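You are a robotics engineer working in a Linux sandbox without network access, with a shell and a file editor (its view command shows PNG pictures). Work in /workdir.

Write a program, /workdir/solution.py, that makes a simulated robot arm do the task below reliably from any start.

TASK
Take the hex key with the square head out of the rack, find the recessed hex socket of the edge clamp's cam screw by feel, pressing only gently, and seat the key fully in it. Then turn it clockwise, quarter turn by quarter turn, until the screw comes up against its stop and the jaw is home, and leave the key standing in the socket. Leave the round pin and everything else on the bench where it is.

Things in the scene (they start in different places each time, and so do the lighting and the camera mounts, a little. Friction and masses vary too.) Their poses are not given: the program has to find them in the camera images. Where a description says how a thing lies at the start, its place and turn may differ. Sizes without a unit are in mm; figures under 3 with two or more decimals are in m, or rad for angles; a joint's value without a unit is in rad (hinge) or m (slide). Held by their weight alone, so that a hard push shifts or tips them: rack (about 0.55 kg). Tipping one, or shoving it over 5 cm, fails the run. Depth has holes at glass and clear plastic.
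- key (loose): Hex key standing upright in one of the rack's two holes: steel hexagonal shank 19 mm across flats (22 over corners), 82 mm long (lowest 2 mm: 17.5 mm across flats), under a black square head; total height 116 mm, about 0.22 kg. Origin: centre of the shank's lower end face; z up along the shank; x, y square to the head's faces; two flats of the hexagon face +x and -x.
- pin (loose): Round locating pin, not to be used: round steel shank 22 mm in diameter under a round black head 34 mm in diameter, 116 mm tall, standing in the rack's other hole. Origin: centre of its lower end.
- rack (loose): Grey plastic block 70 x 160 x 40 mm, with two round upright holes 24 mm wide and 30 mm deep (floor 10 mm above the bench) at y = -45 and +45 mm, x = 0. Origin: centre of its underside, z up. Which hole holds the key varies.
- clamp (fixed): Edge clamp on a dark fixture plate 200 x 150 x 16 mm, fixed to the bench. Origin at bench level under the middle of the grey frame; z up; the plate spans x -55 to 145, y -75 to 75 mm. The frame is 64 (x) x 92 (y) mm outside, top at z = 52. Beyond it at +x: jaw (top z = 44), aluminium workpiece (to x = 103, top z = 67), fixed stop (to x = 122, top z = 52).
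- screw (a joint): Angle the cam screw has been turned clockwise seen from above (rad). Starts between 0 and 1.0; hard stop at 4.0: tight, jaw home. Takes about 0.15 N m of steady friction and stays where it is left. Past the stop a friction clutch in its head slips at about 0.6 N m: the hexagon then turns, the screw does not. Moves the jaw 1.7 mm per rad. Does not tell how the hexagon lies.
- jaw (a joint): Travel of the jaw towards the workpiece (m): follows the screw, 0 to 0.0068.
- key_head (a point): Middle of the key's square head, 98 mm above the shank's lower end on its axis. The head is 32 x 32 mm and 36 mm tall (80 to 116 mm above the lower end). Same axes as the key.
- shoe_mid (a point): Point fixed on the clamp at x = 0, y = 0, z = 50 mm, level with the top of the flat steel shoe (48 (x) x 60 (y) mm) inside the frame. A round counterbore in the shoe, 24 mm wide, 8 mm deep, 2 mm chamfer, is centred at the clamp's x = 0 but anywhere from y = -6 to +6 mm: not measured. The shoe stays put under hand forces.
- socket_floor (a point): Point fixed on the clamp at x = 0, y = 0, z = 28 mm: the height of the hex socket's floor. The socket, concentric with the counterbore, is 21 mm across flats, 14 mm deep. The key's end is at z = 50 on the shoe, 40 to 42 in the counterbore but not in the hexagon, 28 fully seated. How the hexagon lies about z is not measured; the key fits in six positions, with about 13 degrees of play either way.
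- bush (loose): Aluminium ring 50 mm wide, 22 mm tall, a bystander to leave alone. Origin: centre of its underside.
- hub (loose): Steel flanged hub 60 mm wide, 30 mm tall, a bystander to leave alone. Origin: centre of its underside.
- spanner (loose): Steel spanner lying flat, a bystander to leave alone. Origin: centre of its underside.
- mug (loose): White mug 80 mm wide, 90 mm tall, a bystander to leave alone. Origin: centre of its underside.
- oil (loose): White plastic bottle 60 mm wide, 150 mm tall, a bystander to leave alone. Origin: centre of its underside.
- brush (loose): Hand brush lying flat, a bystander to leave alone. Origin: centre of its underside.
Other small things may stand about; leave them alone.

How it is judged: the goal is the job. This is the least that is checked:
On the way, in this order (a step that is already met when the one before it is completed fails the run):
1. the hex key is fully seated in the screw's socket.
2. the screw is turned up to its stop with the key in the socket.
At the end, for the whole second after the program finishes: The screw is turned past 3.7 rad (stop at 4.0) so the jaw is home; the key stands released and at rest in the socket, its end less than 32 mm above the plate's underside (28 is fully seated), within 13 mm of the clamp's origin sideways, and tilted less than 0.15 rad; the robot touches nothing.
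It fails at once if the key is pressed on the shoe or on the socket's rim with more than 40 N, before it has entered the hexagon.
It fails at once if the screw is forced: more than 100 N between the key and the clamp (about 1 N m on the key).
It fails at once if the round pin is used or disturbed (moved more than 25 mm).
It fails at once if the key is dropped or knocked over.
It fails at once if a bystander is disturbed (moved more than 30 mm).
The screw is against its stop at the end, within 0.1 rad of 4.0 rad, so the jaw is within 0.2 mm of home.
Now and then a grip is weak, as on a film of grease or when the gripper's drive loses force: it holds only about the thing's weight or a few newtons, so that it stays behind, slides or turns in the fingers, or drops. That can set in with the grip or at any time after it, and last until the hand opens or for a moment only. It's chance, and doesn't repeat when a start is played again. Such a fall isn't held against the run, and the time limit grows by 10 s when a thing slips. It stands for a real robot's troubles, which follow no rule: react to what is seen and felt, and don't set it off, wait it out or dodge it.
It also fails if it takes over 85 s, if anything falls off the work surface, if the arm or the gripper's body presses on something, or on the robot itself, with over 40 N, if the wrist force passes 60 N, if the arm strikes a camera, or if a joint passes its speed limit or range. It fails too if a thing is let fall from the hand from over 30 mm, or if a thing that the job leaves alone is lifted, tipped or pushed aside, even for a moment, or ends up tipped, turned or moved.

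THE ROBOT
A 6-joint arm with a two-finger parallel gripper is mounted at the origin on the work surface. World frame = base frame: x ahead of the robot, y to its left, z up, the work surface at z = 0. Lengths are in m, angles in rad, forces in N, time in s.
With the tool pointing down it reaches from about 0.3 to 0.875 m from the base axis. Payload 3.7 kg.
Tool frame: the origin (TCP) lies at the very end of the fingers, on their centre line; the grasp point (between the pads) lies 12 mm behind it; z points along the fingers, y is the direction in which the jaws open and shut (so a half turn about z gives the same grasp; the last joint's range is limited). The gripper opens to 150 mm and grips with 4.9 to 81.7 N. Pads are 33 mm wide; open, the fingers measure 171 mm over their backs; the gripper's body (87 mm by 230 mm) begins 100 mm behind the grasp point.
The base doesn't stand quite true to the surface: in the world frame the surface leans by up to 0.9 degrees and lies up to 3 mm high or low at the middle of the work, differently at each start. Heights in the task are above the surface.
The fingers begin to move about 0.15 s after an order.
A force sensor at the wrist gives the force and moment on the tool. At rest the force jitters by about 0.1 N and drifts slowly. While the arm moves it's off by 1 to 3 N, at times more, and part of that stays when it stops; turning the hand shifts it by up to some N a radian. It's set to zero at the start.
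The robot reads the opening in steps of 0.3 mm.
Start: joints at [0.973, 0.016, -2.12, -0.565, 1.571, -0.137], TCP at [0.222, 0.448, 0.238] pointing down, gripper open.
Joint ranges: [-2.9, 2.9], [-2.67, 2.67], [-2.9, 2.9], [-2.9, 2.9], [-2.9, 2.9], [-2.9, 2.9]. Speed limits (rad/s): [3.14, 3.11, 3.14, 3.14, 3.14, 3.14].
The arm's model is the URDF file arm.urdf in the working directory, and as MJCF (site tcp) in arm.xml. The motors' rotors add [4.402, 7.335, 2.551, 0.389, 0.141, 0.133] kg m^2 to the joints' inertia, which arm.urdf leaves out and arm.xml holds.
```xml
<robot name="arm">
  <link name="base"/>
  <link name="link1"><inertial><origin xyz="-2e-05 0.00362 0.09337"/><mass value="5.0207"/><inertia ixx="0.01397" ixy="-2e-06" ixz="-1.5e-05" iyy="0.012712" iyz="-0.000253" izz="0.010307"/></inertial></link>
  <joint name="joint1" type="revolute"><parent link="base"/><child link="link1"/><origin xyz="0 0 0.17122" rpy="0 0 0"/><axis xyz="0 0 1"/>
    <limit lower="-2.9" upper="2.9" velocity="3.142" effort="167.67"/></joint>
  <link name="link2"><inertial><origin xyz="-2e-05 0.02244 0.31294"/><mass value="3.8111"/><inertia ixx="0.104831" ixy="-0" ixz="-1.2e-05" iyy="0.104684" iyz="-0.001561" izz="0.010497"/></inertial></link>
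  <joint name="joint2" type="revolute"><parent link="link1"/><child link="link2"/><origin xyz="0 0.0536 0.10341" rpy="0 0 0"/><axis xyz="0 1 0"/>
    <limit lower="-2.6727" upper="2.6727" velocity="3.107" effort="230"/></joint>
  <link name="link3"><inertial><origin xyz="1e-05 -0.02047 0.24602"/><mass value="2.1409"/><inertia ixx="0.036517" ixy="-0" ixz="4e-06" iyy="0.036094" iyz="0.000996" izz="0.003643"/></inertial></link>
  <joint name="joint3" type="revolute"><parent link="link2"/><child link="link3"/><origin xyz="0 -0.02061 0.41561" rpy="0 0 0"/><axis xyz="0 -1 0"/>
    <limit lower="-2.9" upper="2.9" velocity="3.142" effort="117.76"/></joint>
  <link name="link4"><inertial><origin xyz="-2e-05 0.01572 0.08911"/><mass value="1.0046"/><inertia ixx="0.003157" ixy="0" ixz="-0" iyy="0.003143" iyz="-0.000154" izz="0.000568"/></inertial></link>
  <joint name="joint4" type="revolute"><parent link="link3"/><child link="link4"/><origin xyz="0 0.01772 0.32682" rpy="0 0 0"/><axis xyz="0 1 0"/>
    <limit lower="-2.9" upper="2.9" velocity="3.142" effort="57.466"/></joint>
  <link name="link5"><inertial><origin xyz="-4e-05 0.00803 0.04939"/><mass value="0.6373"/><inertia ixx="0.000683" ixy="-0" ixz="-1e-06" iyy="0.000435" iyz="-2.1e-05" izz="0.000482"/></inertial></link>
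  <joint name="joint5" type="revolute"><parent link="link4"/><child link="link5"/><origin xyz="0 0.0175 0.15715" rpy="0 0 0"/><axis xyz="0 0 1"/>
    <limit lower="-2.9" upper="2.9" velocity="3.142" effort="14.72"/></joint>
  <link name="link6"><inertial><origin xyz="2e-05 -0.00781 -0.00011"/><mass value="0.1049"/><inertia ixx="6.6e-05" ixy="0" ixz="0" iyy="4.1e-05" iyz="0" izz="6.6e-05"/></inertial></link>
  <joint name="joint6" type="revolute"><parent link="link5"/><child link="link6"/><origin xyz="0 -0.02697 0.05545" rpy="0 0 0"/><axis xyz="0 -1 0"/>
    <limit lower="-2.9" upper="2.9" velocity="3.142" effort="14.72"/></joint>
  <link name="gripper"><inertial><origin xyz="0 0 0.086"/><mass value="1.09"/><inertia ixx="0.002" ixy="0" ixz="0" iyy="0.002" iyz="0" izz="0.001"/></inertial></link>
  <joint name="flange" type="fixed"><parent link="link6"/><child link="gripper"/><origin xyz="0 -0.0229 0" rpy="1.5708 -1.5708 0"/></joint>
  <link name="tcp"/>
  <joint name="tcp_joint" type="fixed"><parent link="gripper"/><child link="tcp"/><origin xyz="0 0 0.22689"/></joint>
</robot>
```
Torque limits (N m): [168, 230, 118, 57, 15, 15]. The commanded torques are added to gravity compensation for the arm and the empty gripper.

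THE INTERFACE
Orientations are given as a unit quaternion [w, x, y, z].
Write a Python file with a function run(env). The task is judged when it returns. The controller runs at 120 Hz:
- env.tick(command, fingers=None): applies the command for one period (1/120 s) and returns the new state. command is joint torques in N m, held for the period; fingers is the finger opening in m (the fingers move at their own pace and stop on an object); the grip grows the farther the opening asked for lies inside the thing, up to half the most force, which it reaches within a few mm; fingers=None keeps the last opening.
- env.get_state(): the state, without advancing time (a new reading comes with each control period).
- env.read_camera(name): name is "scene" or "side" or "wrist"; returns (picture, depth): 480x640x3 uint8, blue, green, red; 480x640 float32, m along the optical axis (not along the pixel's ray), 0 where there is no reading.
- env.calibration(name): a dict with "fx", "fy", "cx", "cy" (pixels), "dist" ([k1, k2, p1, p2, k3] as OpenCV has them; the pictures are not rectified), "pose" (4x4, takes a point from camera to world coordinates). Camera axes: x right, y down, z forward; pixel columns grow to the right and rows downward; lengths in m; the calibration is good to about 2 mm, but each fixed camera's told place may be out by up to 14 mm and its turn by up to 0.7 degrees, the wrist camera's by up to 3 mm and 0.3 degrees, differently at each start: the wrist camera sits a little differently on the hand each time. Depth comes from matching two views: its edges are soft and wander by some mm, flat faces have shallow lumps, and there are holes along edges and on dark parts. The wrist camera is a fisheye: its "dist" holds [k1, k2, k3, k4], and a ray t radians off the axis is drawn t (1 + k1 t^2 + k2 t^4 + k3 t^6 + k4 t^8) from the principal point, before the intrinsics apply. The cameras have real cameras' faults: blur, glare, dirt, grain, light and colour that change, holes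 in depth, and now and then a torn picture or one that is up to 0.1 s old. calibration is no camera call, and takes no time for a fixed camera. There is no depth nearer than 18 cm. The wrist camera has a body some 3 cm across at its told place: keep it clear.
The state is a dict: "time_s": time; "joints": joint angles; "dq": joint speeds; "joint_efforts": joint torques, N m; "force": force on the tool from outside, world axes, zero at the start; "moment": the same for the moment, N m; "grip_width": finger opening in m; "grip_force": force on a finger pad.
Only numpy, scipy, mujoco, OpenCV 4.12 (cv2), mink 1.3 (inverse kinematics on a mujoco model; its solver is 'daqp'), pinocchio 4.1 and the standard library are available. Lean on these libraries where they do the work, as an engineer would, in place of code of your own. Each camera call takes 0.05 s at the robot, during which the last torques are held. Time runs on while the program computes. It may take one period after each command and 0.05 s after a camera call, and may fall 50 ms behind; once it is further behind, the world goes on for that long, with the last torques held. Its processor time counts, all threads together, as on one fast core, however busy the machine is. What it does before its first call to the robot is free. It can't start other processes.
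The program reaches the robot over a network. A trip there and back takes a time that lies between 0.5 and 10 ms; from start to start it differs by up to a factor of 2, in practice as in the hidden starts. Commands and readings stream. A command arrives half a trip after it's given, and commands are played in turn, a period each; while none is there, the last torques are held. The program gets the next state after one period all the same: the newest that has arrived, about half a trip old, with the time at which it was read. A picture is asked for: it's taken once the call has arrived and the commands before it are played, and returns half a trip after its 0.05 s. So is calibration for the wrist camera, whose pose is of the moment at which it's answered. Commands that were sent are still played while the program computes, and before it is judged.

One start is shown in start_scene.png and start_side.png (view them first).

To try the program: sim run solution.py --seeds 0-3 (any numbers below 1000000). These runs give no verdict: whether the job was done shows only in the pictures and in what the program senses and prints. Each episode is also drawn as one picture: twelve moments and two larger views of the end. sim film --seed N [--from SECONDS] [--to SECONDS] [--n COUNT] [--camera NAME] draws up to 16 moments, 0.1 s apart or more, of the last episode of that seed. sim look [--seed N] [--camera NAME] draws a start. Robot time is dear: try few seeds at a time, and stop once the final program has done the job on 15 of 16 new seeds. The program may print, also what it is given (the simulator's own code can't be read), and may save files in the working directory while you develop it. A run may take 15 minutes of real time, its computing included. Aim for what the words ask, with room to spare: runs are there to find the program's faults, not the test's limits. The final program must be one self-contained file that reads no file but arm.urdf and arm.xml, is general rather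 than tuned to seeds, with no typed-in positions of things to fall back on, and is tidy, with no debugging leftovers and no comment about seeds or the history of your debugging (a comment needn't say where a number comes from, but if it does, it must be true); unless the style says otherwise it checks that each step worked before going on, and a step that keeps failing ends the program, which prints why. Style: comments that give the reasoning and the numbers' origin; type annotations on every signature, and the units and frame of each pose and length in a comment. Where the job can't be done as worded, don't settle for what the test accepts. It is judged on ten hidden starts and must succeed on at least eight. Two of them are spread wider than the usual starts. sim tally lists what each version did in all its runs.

```bash
cd /workdir; ls -la; cat arm.xml; sim --help; nproc; python3 -V
```

View /workdir/start_scene.png

View /workdir/start_side.png

```text
total 688
drwxr-xr-x  3 agent agent   4096 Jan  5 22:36 .
drwxr-xr-x 23 root  root    4096 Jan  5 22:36 ..
-rw-r--r--  1 agent agent   3048 Jan  1  1970 arm.urdf
-rw-r--r--  1 agent agent   2086 Jan  1  1970 arm.xml
drwxr-xr-x  2 agent agent   4096 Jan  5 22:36 pics
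-rw-r--r--  1 agent agent 380722 Jan  1  1970 start_scene.png
-rw-r--r--  1 agent agent 302893 Jan  1  1970 start_side.png
<mujoco model="arm">
  <compiler angle="radian" eulerseq="XYZ"/>
  <worldbody>
    <body name="link1" pos="0 0 0.17122" euler="0 0 0">
      <joint name="joint1" axis="0 0 1" range="-2.9 2.9" armature="4.4"/>
      <inertial pos="-2e-05 0.00362 0.09337" mass="5.0207" fullinertia="0.01397 0.012712 0.010307 -2e-06 -1.5e-05 -0.000253"/>
      <body name="link2" pos="0 0.0536 0.10341" euler="0 0 0">
        <joint name="joint2" axis="0 1 0" range="-2.6727 2.6727" armature="7.33"/>
        <inertial pos="-2e-05 0.02244 0.31294" mass="3.8111" fullinertia="0.104831 0.104684 0.010497 -0 -1.2e-05 -0.001561"/>
        <body name="link3" pos="0 -0.02061 0.41561" euler="0 0 0">
          <joint name="joint3" axis="0 -1 0" range="-2.9 2.9" armature="2.55"/>
          <inertial pos="1e-05 -0.02047 0.24602" mass="2.1409" fullinertia="0.036517 0.036094 0.003643 -0 4e-06 0.000996"/>
          <body name="link4" pos="0 0.01772 0.32682" euler="0 0 0">
            <joint name="joint4" axis="0 1 0" range="-2.9 2.9" armature="0.389"/>
            <inertial pos="-2e-05 0.01572 0.08911" mass="1.0046" fullinertia="0.003157 0.003143 0.000568 0 -0 -0.000154"/>
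            <body name="link5" pos="0 0.0175 0.15715" euler="0 0 0">
              <joint name="joint5" axis="0 0 1" range="-2.9 2.9" armature="0.141"/>
              <inertial pos="-4e-05 0.00803 0.04939" mass="0.6373" fullinertia="0.000683 0.000435 0.000482 -0 -1e-06 -2.1e-05"/>
              <body name="link6" pos="0 -0.02697 0.05545" euler="0 0 0">
                <joint name="joint6" axis="0 -1 0" range="-2.9 2.9" armature="0.133"/>
                <inertial pos="2e-05 -0.00781 -0.00011" mass="0.1049" fullinertia="6.6e-05 4.1e-05 6.6e-05 0 0 0"/>
                <body name="gripper" pos="0 -0.0229 0" euler="1.5708 -1.5708 0">
                  <inertial pos="0 0 0.086" mass="1.09" diaginertia="0.002 0.002 0.001"/>
                  <site name="tcp" pos="0 0 0.22689"/>
                </body>
              </body>
            </body>
          </body>
        </body>
      </body>
    </body>
  </worldbody>
</mujoco>usage: sim [-h] {run,look,film,tally} ...

positional arguments:
  {run,look,film,tally}

options:
  -h, --help            show this help message and exit
4
Python 3.13.15
```

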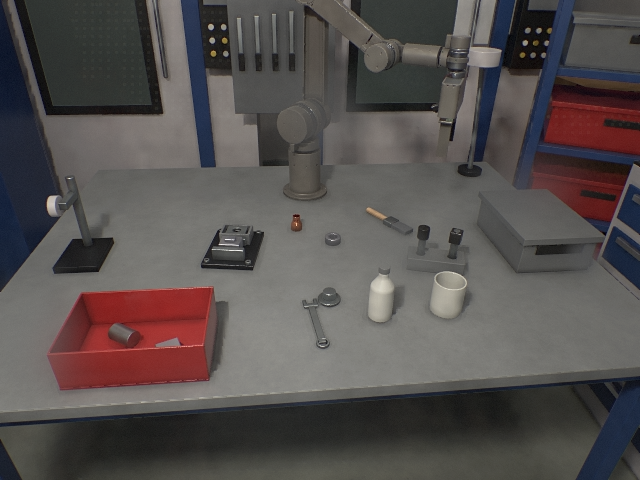

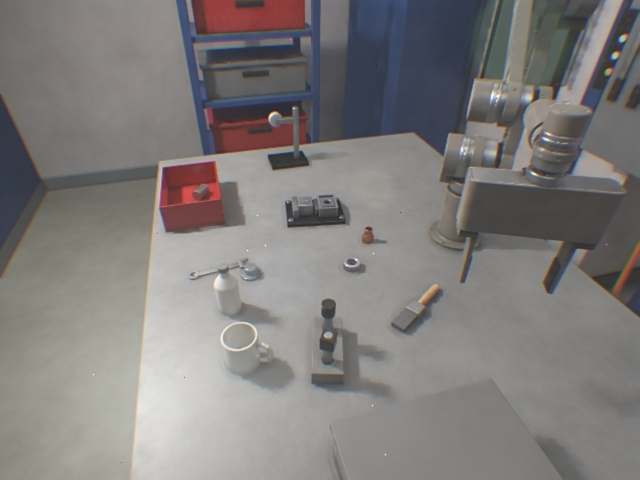

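```bash
cd /workdir; for c in run look film tally; do sim $c --help; done; for s in 1 2 3 4 5 6; do sim look --seed $s --camera scene; done; sim look --seed 1 --camera wrist; ls pics; python3 -c "import matplotlib; print('mpl')"
```

```text
usage: sim run [-h] [--seeds SEEDS] [--film] program

positional arguments:
  program

options:
  -h, --help     show this help message and exit
  --seeds SEEDS
  --film
usage: sim look [-h] [--seed SEED] [--camera CAMERA]

options:
  -h, --help       show this help message and exit
  --seed SEED
  --camera CAMERA
usage: sim film [-h] [--seed SEED] [--from START] [--to STOP] [--n N]
                [--camera CAMERA]

options:
  -h, --help       show this help message and exit
  --seed SEED
  --from START
  --to STOP
  --n N
  --camera CAMERA
usage: sim tally [-h] [program]

positional arguments:
  program

options:
  -h, --help  show this help message and exit
picture: /workdir/pics/look_1.png
picture: /workdir/pics/look_2.png
picture: /workdir/pics/look_3.png
picture: /workdir/pics/look_4.png
picture: /workdir/pics/look_5.png
picture: /workdir/pics/look_6.png
picture: /workdir/pics/look_7.png
look_1.png
look_2.png
look_3.png
look_4.png
look_5.png
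look_6.png
look_7.png
Traceback (most recent call last):
  File "<string>", line 1, in <module>
    import matplotlib; print('mpl')
    ^^^^^^^^^^^^^^^^^
ModuleNotFoundError: No module named 'matplotlib'
```

```bash
cd /workdir; python3 -c "
import cv2,numpy as np
im=[cv2.imread(f'pics/look_{i}.png') for i in range(1,8)]
print([i.shape for i in im])
cv2.imwrite('m.png',np.vstack([np.hstack(im[:3]),np.hstack(im[3:6])]))"
```

View /workdir/m.png

View /workdir/pics/look_7.png

```text
[(480, 640, 3), (480, 640, 3), (480, 640, 3), (480, 640, 3), (480, 640, 3), (480, 640, 3), (480, 640, 3)]
```

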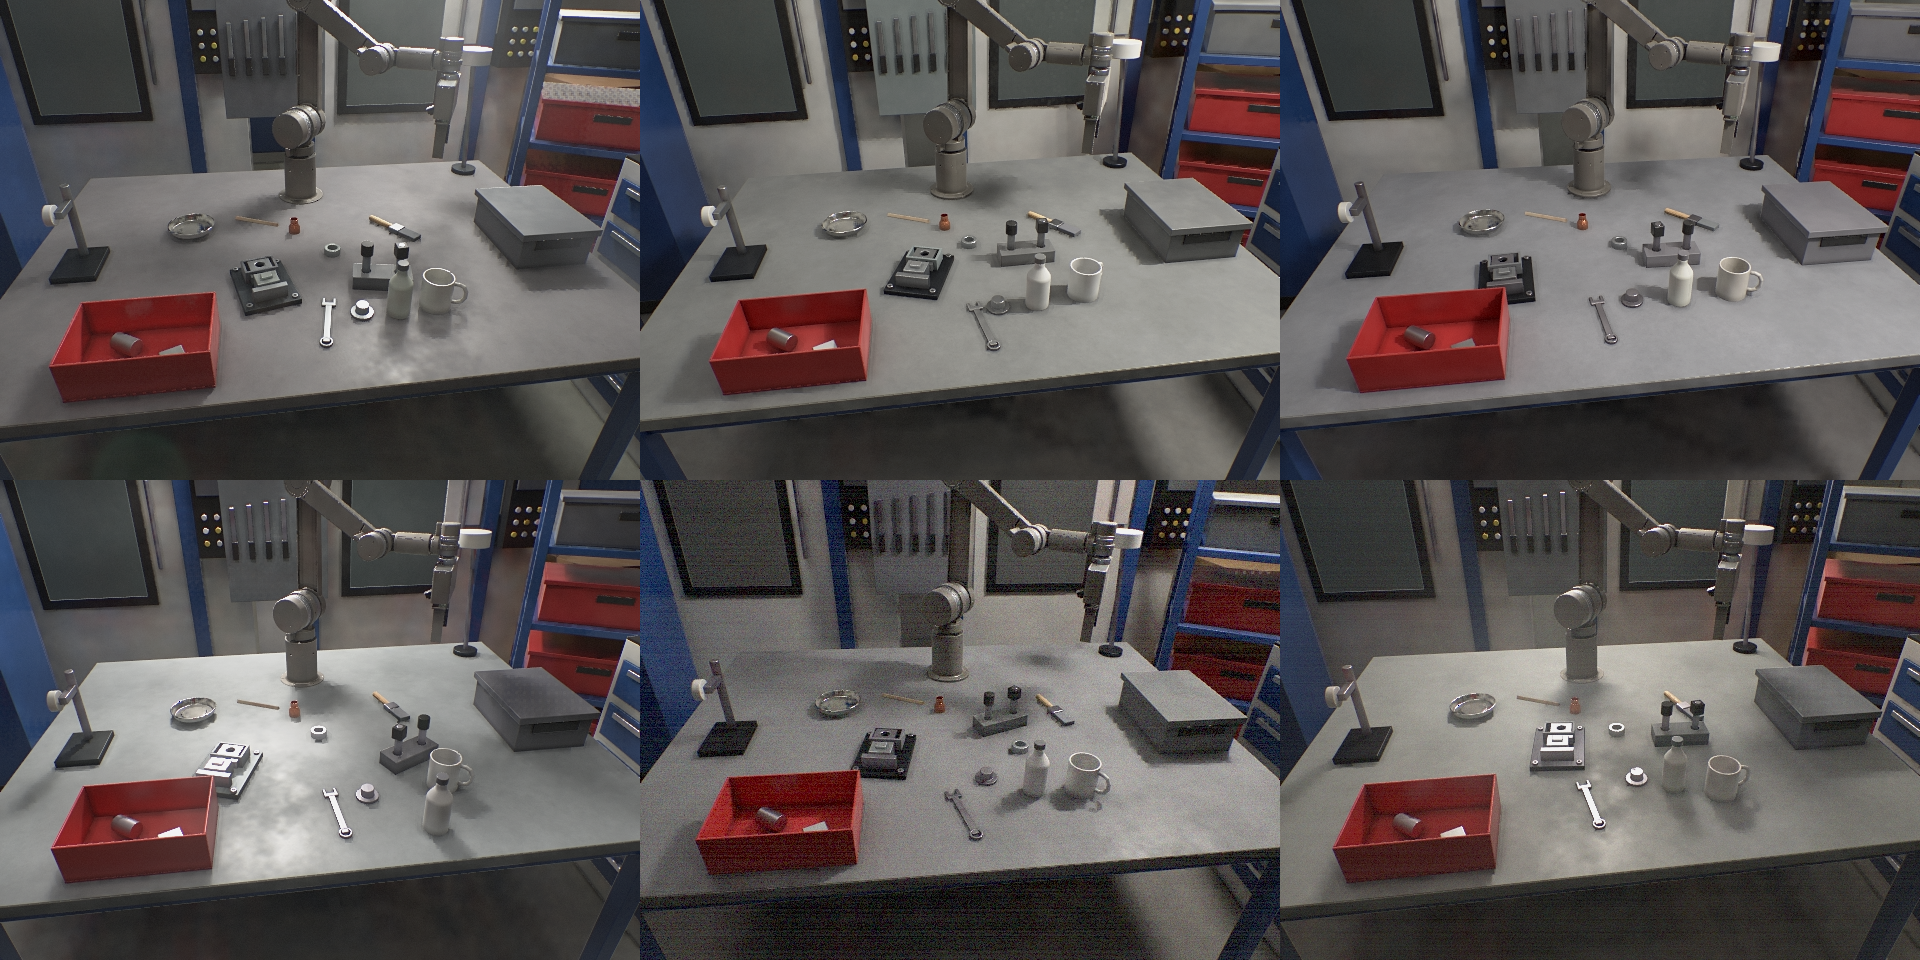

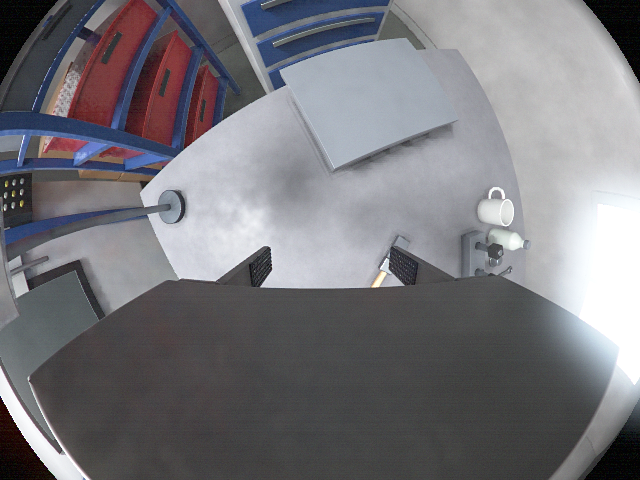

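```bash
cd /workdir; mkdir -p data; cat > probe0.py <<'E'
import numpy as np, pickle, time, os
def run(env):
    d={}
    s=env.get_state(); d['s']=s
    for n in ('scene','side','wrist'):
        d[n]=[env.read_camera(n) for _ in range(2)]; d[n+'_c']=env.calibration(n)
    k=len(os.listdir('data'))
    fn='data/p0_%d.pkl'%int(abs(d['scene_c']['pose'][0][3])*1e6)
    pickle.dump(d,open(fn,'wb'))
    np.set_printoptions(precision=4,suppress=True)
    print(fn); print(s); print(env.get_state())
    for n in ('scene','side','wrist'): print(n,d[n+'_c'])
E
sim run probe0.py --seeds 0-7 | cut -c1-900 | head -90; ls data
```

```text
seed 0: ran (1.61 s)
  peaks (forces smoothed over 0.04 s; joint_speed as a share of its limit): {'wrist_N': 0.03, 'joint_speed': 0.0}
  printed:
    data/p0_1624937.pkl
    {'time_s': 0.0, 'joints': array([ 0.9732,  0.0164, -2.1205, -0.5643,  1.5708, -0.1368]), 'dq': array([ 0.0004, -0.0003, -0.0009, -0.0004, -0.0007, -0.    ]), 'joint_efforts': array([ -0.0421, -17.4125,  16.7035,  -4.773 ,  -0.0125,   0.006 ]), 'force': array([0., 0., 0.]), 'moment': array([-0.0001, -0.0013,  0.0008]), 'grip_force': 0.0, 'grip_width': 0.15002400000000002}
    {'time_s': 0.3083, 'joints': array([ 0.9732,  0.0164, -2.1205, -0.5643,  1.5708, -0.1368]), 'dq': array([-0.0002, -0.001 , -0.0003, -0.0003,  0.0005, -0.0004]), 'joint_efforts': array([ -0.0619, -17.3925,  16.6491,  -4.6455,   0.0054,   0.0142]), 'force': array([ 0.1008, -0.1381, -0.0741]), 'moment': array([ 0.0092, -0.0075, -0.0076]), 'grip_force': 0.0, 'grip_width': 0.15002400000000002}
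    scene {'fx': 462.02, 'fy': 462.15999999999997, 'cx': 323.15333333333336, 'cy': 241.62666666666667, 'dist': array([ 0.0059, -0.0444, -0.0001, -0.0001,  0.03  ]), 'pose': array([[ 0.1198,  0.5187, -0.8465,  1.6249],
           [ 0.9926, -0.0466,  0.112 , -0.1385],
           [ 0.0187, -0.8537, -0.5205,  0.7868],
           [ 0.    ,  0.    ,  0.    ,  1.    ]])}
    side {'fx': 393.66, 'fy': 392.64, 'cx': 311.07, 'cy': 241.75, 'dist': array([-0.0514,  0.0538, -0.0002,  0.0007, -0.0175]), 'pose': array([[-0.9771,  0.1066, -0.1842,  0.7303],
           [ 0.2113,  0.5898, -0.7794,  0.8839],
           [ 0.0256, -0.8005, -0.5988,  0.7688],
           [ 0.    ,  0.    ,  0.    ,  1.    ]])}
    wrist {'fx': 172.96666666666664, 'fy': 172.96666666666664, 'cx': 319.5, 'cy': 239.5, 'dist': array([ 0.1158, -0.0274,  0.    ,  0.    ]), 'pose': array([[ 0.8958, -0.435 , -0.0913,  0.2366],
           [-0.4445, -0.8771, -0.182 ,  0.512 ],
           [-0.0009,  0.2036, -0.9791,  0.4444],
           [ 0.    ,  0.    ,  0.    ,  1.    ]])}
seed 1: ran (1.6 s)
  peaks (forces smoothed over 0.04 s; joint_speed as a share of its limit): {'wrist_N': 0.02, 'joint_speed': 0.0}
  printed:
    data/p0_1640071.pkl
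    {'time_s': 0.0, 'joints': array([ 0.9732,  0.0164, -2.1205, -0.5643,  1.5708, -0.1368]), 'dq': array([-0.0002,  0.0002, -0.0008, -0.    ,  0.001 ,  0.0007]), 'joint_efforts': array([ -0.1975, -17.0997,  16.8421,  -4.7909,  -0.0027,   0.0139]), 'force': array([0., 0., 0.]), 'moment': array([0.0146, 0.0097, 0.0055]), 'grip_force': 0.0, 'grip_width': 0.15002400000000002}
    {'time_s': 0.3, 'joints': array([ 0.9732,  0.0164, -2.1205, -0.5643,  1.5708, -0.1368]), 'dq': array([ 0.0002,  0.0003, -0.0006,  0.001 ,  0.0001, -0.0006]), 'joint_efforts': array([ -0.2104, -17.0581,  16.7768,  -4.6648,  -0.0289,   0.0045]), 'force': array([-0.1674, -0.1607,  0.0236]), 'moment': array([ 0.0054,  0.0063, -0.0029]), 'grip_force': 0.0, 'grip_width': 0.15002400000000002}
    scene {'fx': 462.02, 'fy': 462.15999999999997, 'cx': 323.15333333333336, 'cy': 241.62666666666667, 'dist': array([ 0.0059, -0.0444, -0.0001, -0.0001,  0.03  ]), 'pose': array([[ 0.1395,  0.4932, -0.8587,  1.6401],
           [ 0.9902, -0.0612,  0.1256, -0.1504],
           [ 0.0094, -0.8677, -0.4969,  0.7256],
           [ 0.    ,  0.    ,  0.    ,  1.    ]])}
    side {'fx': 393.66, 'fy': 392.64, 'cx': 311.07, 'cy': 241.75, 'dist': array([-0.0514,  0.0538, -0.0002,  0.0007, -0.0175]), 'pose': array([[-0.9699,  0.1471, -0.1942,  0.7395],
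           [ 0.2436,  0.5744, -0.7815,  0.9044],
           [-0.0034, -0.8053, -0.5929,  0.7706],
           [ 0.    ,  0.    ,  0.    ,  1.    ]])}
    wrist {'fx': 172.96666666666664, 'fy': 172.96666666666664, 'cx': 319.5, 'cy': 239.5, 'dist': array([ 0.1158, -0.0274,  0.    ,  0.    ]), 'pose': array([[ 0.8958, -0.435 , -0.0913,  0.2366],
           [-0.4445, -0.8771, -0.182 ,  0.512 ],
           [-0.0009,  0.2036, -0.9791,  0.4444],
           [ 0.    ,  0.    ,  0.    ,  1.    ]])}
seed 2: ran (1.6 s)
  peaks (forces smoothed over 0.04 s; joint_speed as a share of its limit): {'wrist_N': 0.03, 'joint_speed': 0.0}
  printed:
    data/p0_1639450.pkl
    {'time_s': 0.0, 'joints': array([ 0.9732,  0.0164, -2.1205, -0.5643,  1.5708, -0.1368]), 'dq': array([-0.0003, -0.0004,  0.0005,  0.0003,  0.0005, -0.0007]), 'joint_efforts': array([ -0.0034, -17.5209,  16.6728,  -4.7686,  -0.0094,  -0.0108]), 'force': array([0., 0., 0.]), 'moment': array([-0.0002,  0.0021,  0.0016]), 'grip_force': 0.0, 'grip_width': 0.15002400000000002}
    {'time_s': 0.3, 'joints': array([ 0.9732,  0.0164, -2.1205, -0.5643,  1.5708, -0.1368]), 'dq': array([ 0.0002, -0.0005, -0.0009,  0.0001, -0.0003,  0.0002]), 'joint_efforts': array([  0.0012, -17.4618,  16.646 ,  -4.6425,   0.0122,  -0.0145]), 'force': array([ 0.1034, -0.2033,  0.0291]), 'moment': array([0.0053, 0.0104, 0.0094]), 'grip_force': 0.0, 'grip_width': 0.15002400000000002}
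    scene {'fx': 462.02, 'fy': 462.15999999999997, 'cx': 323.15333333333336, 'cy': 241.62666666666667, 'dist': array([ 0.0059, -0.0444, -0.0001, -0.0001,  0.03  ]), 'pose': array([[ 0.1135,  0.518 , -0.8478,  1.6395],
           [ 0.9935, -0.062 ,  0.0952, -0.1272],
           [-0.0033, -0.8532, -0.5216,  0.7645],
           [ 0.    ,  0.    ,  0.    ,  1.    ]])}
    side {'fx': 393.66, 'fy': 392.64, 'cx': 311.07, 'cy': 241.75, 'dist': array([-0.0514,  0.0538, -0.0002,  0.0007, -0.0175]), 'pose': array([[-0.9804,  0.1221, -0.1548,  0.7263],
           [ 0.1972,  0.6047, -0.7717,  0.9043],
           [-0.0006, -0.7871, -0.6169,  0.8068],
           [ 0.    ,  0.    ,  0.    ,  1.    ]])}
    wrist {'fx': 172.96666666666664, 'fy': 172.96666666666664, 'cx': 319.5, 'cy': 239.5, 'dist': array([ 0.1158, -0.0274,  0.    ,  0.    ]), 'pose': array([[ 0.8958, -0.435 , -0.0913,  0.2366],
           [-0.4445, -0.8771, -0.182 ,  0.512 ],
           [-0.0009,  0.2036, -0.9791,  0.4444],
           [ 0.    ,  0.    ,  0.    ,  1.    ]])}
seed 3: ran (1.61 s)
  peaks (forces smoothed over 0.04 s; joint_speed as a share of its limit): {'wrist_N': 0.02, 'joint_speed': 0.0}
  printed:
    data/p0_1631803.pkl
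    {'time_s': 0.0, 'joints': array([ 0.9732,  0.0164, -2.1205, -0.5643,  1.5708, -0.1368]), 'dq': array([-0.0004,  0.0005,  0.0001,  0.0005, -0.0002, -0.0005]), 'joint_efforts': array([  0.2273, -17.5853,  16.6522,  -4.7488,   0.0166,  -0.0019]), 'force': array([0., 0., 0.]), 'moment': array([-0.0115,  0.0018,  0.0088]), 'grip_force': 0.0, 'grip_width': 0.15002400000000002}
    {'time_s': 0.3083, 'joints': array([ 0.9732,  0.0164, -2.1205, -0.5643,  1.5708, -0.1368]), 'dq': array([-0.0004, -0.0007, -0.0001,  0.0004,  0.0006, -0.001 ]), 'joint_efforts': array([  0.2231, -17.5114,  16.6037,  -4.6474,   0.0192,  -0.0057]), 'force': array([0.1213, 0.1716, 0.0564]), 'moment': array([-0.0079,  0.0051, -0.0125]), 'grip_force': 0.0, 'grip_width': 0.15002400000000002}
    scene {'fx': 462.02, 'fy': 462.15999999999997, 'cx': 323.15333333333336, 'cy': 241.62666666666667, 'dist': array([ 0.0059, -0.0444, -0.0001, -0.0001,  0.03  ]), 'pose': array([[ 0.116 ,  0.5326, -0.8384,  1.6318],
           [ 0.9932, -0.0644,  0.0965, -0.1363],
           [-0.0026, -0.8439, -0.5364,  0.7791],
           [ 0.    ,  0.    ,  0.    ,  1.    ]])}
    side {'fx': 393.66, 'fy': 392.64, 'cx': 311.07, 'cy': 241.75, 'dist': array([-0.0514,  0.0538, -0.0002,  0.0007, -0.0175]), 'pose': array([[-0.9771,  0.1297, -0.1685,  0.6981],
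           [ 0.2124,  0.5565, -0.8032,  0.9185],
           [-0.0104, -0.8207, -0.5713,  0.7678],
           [ 0.    ,  0.    ,  0.    ,  1.    ]])}
    wrist {'fx': 172.96666666666664, 'fy': 172.96666666666664, 'cx': 319.5, 'cy': 239.5, 'dist': array([ 0.1158, -0.0274,  0.    ,  0.    ]), 'pose': array([[ 0.8958, -0.435 , -0.0913,  0.2366],
           [-0.4445, -0.8771, -0.182 ,  0.512 ],
           [-0.0009,  0.2036, -0.9791,  0.4444],
           [ 0.    ,  0.    ,  0.    ,  1.    ]])}
seed 4: ran (1.61 s)
  peaks (forces smoothed over 0.04 s; joint_speed as a share of its limit): {'wrist_N': 0.02, 'joint_speed': 0.0}
  printed:
    data/p0_1646793.pkl
    {'time_s': 0.0, 'joints': array([ 0.9732,  0.0164, -2.1205, -0.5643,  1.5708, -0.1368]), 'dq': array([-0.0001,  0.0002, -0.0003, -0.0004, -0.0004,  0.0002]), 'joint_efforts': array([ -0.132 , -17.1376,  16.8254,  -4.7872,  -0.0259,  -0.0082]), 'force': array([0., 0., 0.]), 'moment': array([ 0.002 , -0.0038,  0.0178]), 'grip_force': 0.0, 'grip_width': 0.15002400000000002}
    {'time_s': 0.3083, 'joints': array([ 0.9732,  0.0164, -2.1205, -0.5643,  1.5708, -0.1368]), 'dq': array([-0.0004,  0.0003, -0.0001,  0.0005, -0.    , -0.0006]), 'joint_efforts': array([ -0.1422, -17.0746,  16.7748,  -4.6712,  -0.0195,  -0.0069]), 'force': array([-0.002 , -0.1592, -0.1762]), 'moment': array([0.013 , 0.0142, 0.0142]), 'grip_force': 0.0, 'grip_width': 0.15002400000000002}
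    scene {'fx': 462.02, 'fy': 462.15999999999997, 'cx': 323.15333333333336, 'cy': 241.62666666666667, 'dist': array([ 0.0059, -0.0444, -0.0001, -0.0001,  0.03  ]), 'pose': array([[ 0.1184,  0.4898, -0.8638,  1.6468],
           [ 0.9929, -0.07  ,  0.0964, -0.1082],
           [-0.0133, -0.869 , -0.4946,  0.7651],
           [ 0.    ,  0.    ,  0.    ,  1.    ]])}
    side {'fx': 393.66, 'fy': 392.64, 'cx': 311.07, 'cy': 241.75, 'dist': array([-0.0514,  0.0538, -0.0002,  0.0007, -0.0175]), 'pose': array([[-0.9657,  0.1402, -0.2184,  0.7522],
           [ 0.2589,  0.5817, -0.7711,  0.876 ],
           [ 0.019 , -0.8012, -0.5981,  0.7876],
           [ 0.    ,  0.    ,  0.    ,  1.    ]])}
    wrist {'fx': 172.96666666666664, 'fy': 172.96666666666664, 'cx': 319.5, 'cy': 239.5, 'dist': array([ 0.1158, -0.0274,  0.    ,  0.    ]), 'pose': array([[ 0.8958, -0.435 , -0.0913,  0.2366],
           [-0.4445, -0.8771, -0.182 ,  0.512 ],
           [-0.0009,  0.2036, -0.9791,  0.4444],
           [ 0.    ,  0.    ,  0.    ,  1.    ]])}
p0_1611587.pkl
p0_1624937.pkl
p0_1631803.pkl
p0_1635086.pkl
p0_1636532.pkl
p0_1639450.pkl
p0_1640071.pkl
p0_1646793.pkl
```

```bash
cd /workdir; cat > v0.py <<'E'
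import numpy as np,cv2,pickle,glob,mujoco
np.set_printoptions(precision=4,suppress=True)
def rays(c,fish):
    u,v=np.meshgrid(np.arange(640.),np.arange(480.))
    K=np.array([[c['fx'],0,c['cx']],[0,c['fy'],c['cy']],[0,0,1]])
    p=np.stack([u,v],-1).reshape(-1,1,2)
    n=(cv2.fisheye.undistortPoints if fish else cv2.undistortPoints)(p,K,np.array(c['dist'])).reshape(480,640,2)
    return np.dstack([n,np.ones((480,640))])
if __name__=='__main__':
  rows=[]
  for f in sorted(glob.glob('data/p0*'))[:4]:
    d=pickle.load(open(f,'rb')); row=[]
    for n in('scene','side'):
        c=d[n+'_c'];im,z=d[n][0]
        P=(rays(c,0)*z[...,None])@c['pose'][:3,:3].T+c['pose'][:3,3]
        m=(z>0)&(P[...,0]>.2)&(P[...,0]<1)&(abs(P[...,1])<.6)&(P[...,2]<.2)&(P[...,2]>-.04)
        p=P[m];col=im[m];o=np.argsort(p[:,2]);p=p[o];col=col[o]
        i=((p[:,0]-.2)/.004).astype(int);j=((p[:,1]+.6)/.004).astype(int)
        H=np.zeros((200,300),np.uint8);H[i,j]=np.clip((p[:,2]+.03)/.16*255,1,255)
        Hc=cv2.applyColorMap(H,cv2.COLORMAP_TURBO);Hc[H==0]=0
        C=np.zeros((200,300,3),np.uint8);C[i,j]=col
        row+=[Hc,C]
    rows.append(np.hstack(row))
  cv2.imwrite('m.png',cv2.resize(np.vstack(rows),None,fx=1.6,fy=1.6,interpolation=0))
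  m=mujoco.MjModel.from_xml_path('arm.xml');D=mujoco.MjData(m);D.qpos[:]=d['s']['joints'];mujoco.mj_forward(m,D)
  T=np.eye(4);T[:3,:3]=D.site_xmat[0].reshape(3,3);T[:3,3]=D.site_xpos[0];print(T);print(np.linalg.inv(T)@d['wrist_c']['pose'])
  print(D.qfrc_bias)
E
python3 v0.py
```

View /workdir/m.png

```text
[[ 0.4447  0.8957 -0.001   0.222 ]
 [ 0.8957 -0.4447 -0.0015  0.4474]
 [-0.0018 -0.0003 -1.      0.2378]
 [ 0.      0.      0.      1.    ]]
[[ 0.0002 -0.9794 -0.2018  0.064 ]
 [ 1.      0.0004 -0.0006 -0.0157]
 [ 0.0006 -0.2018  0.9794 -0.2068]
 [ 0.      0.      0.      1.    ]]
[  0.     -17.2203  16.6961  -4.6588  -0.0002  -0.    ]
```

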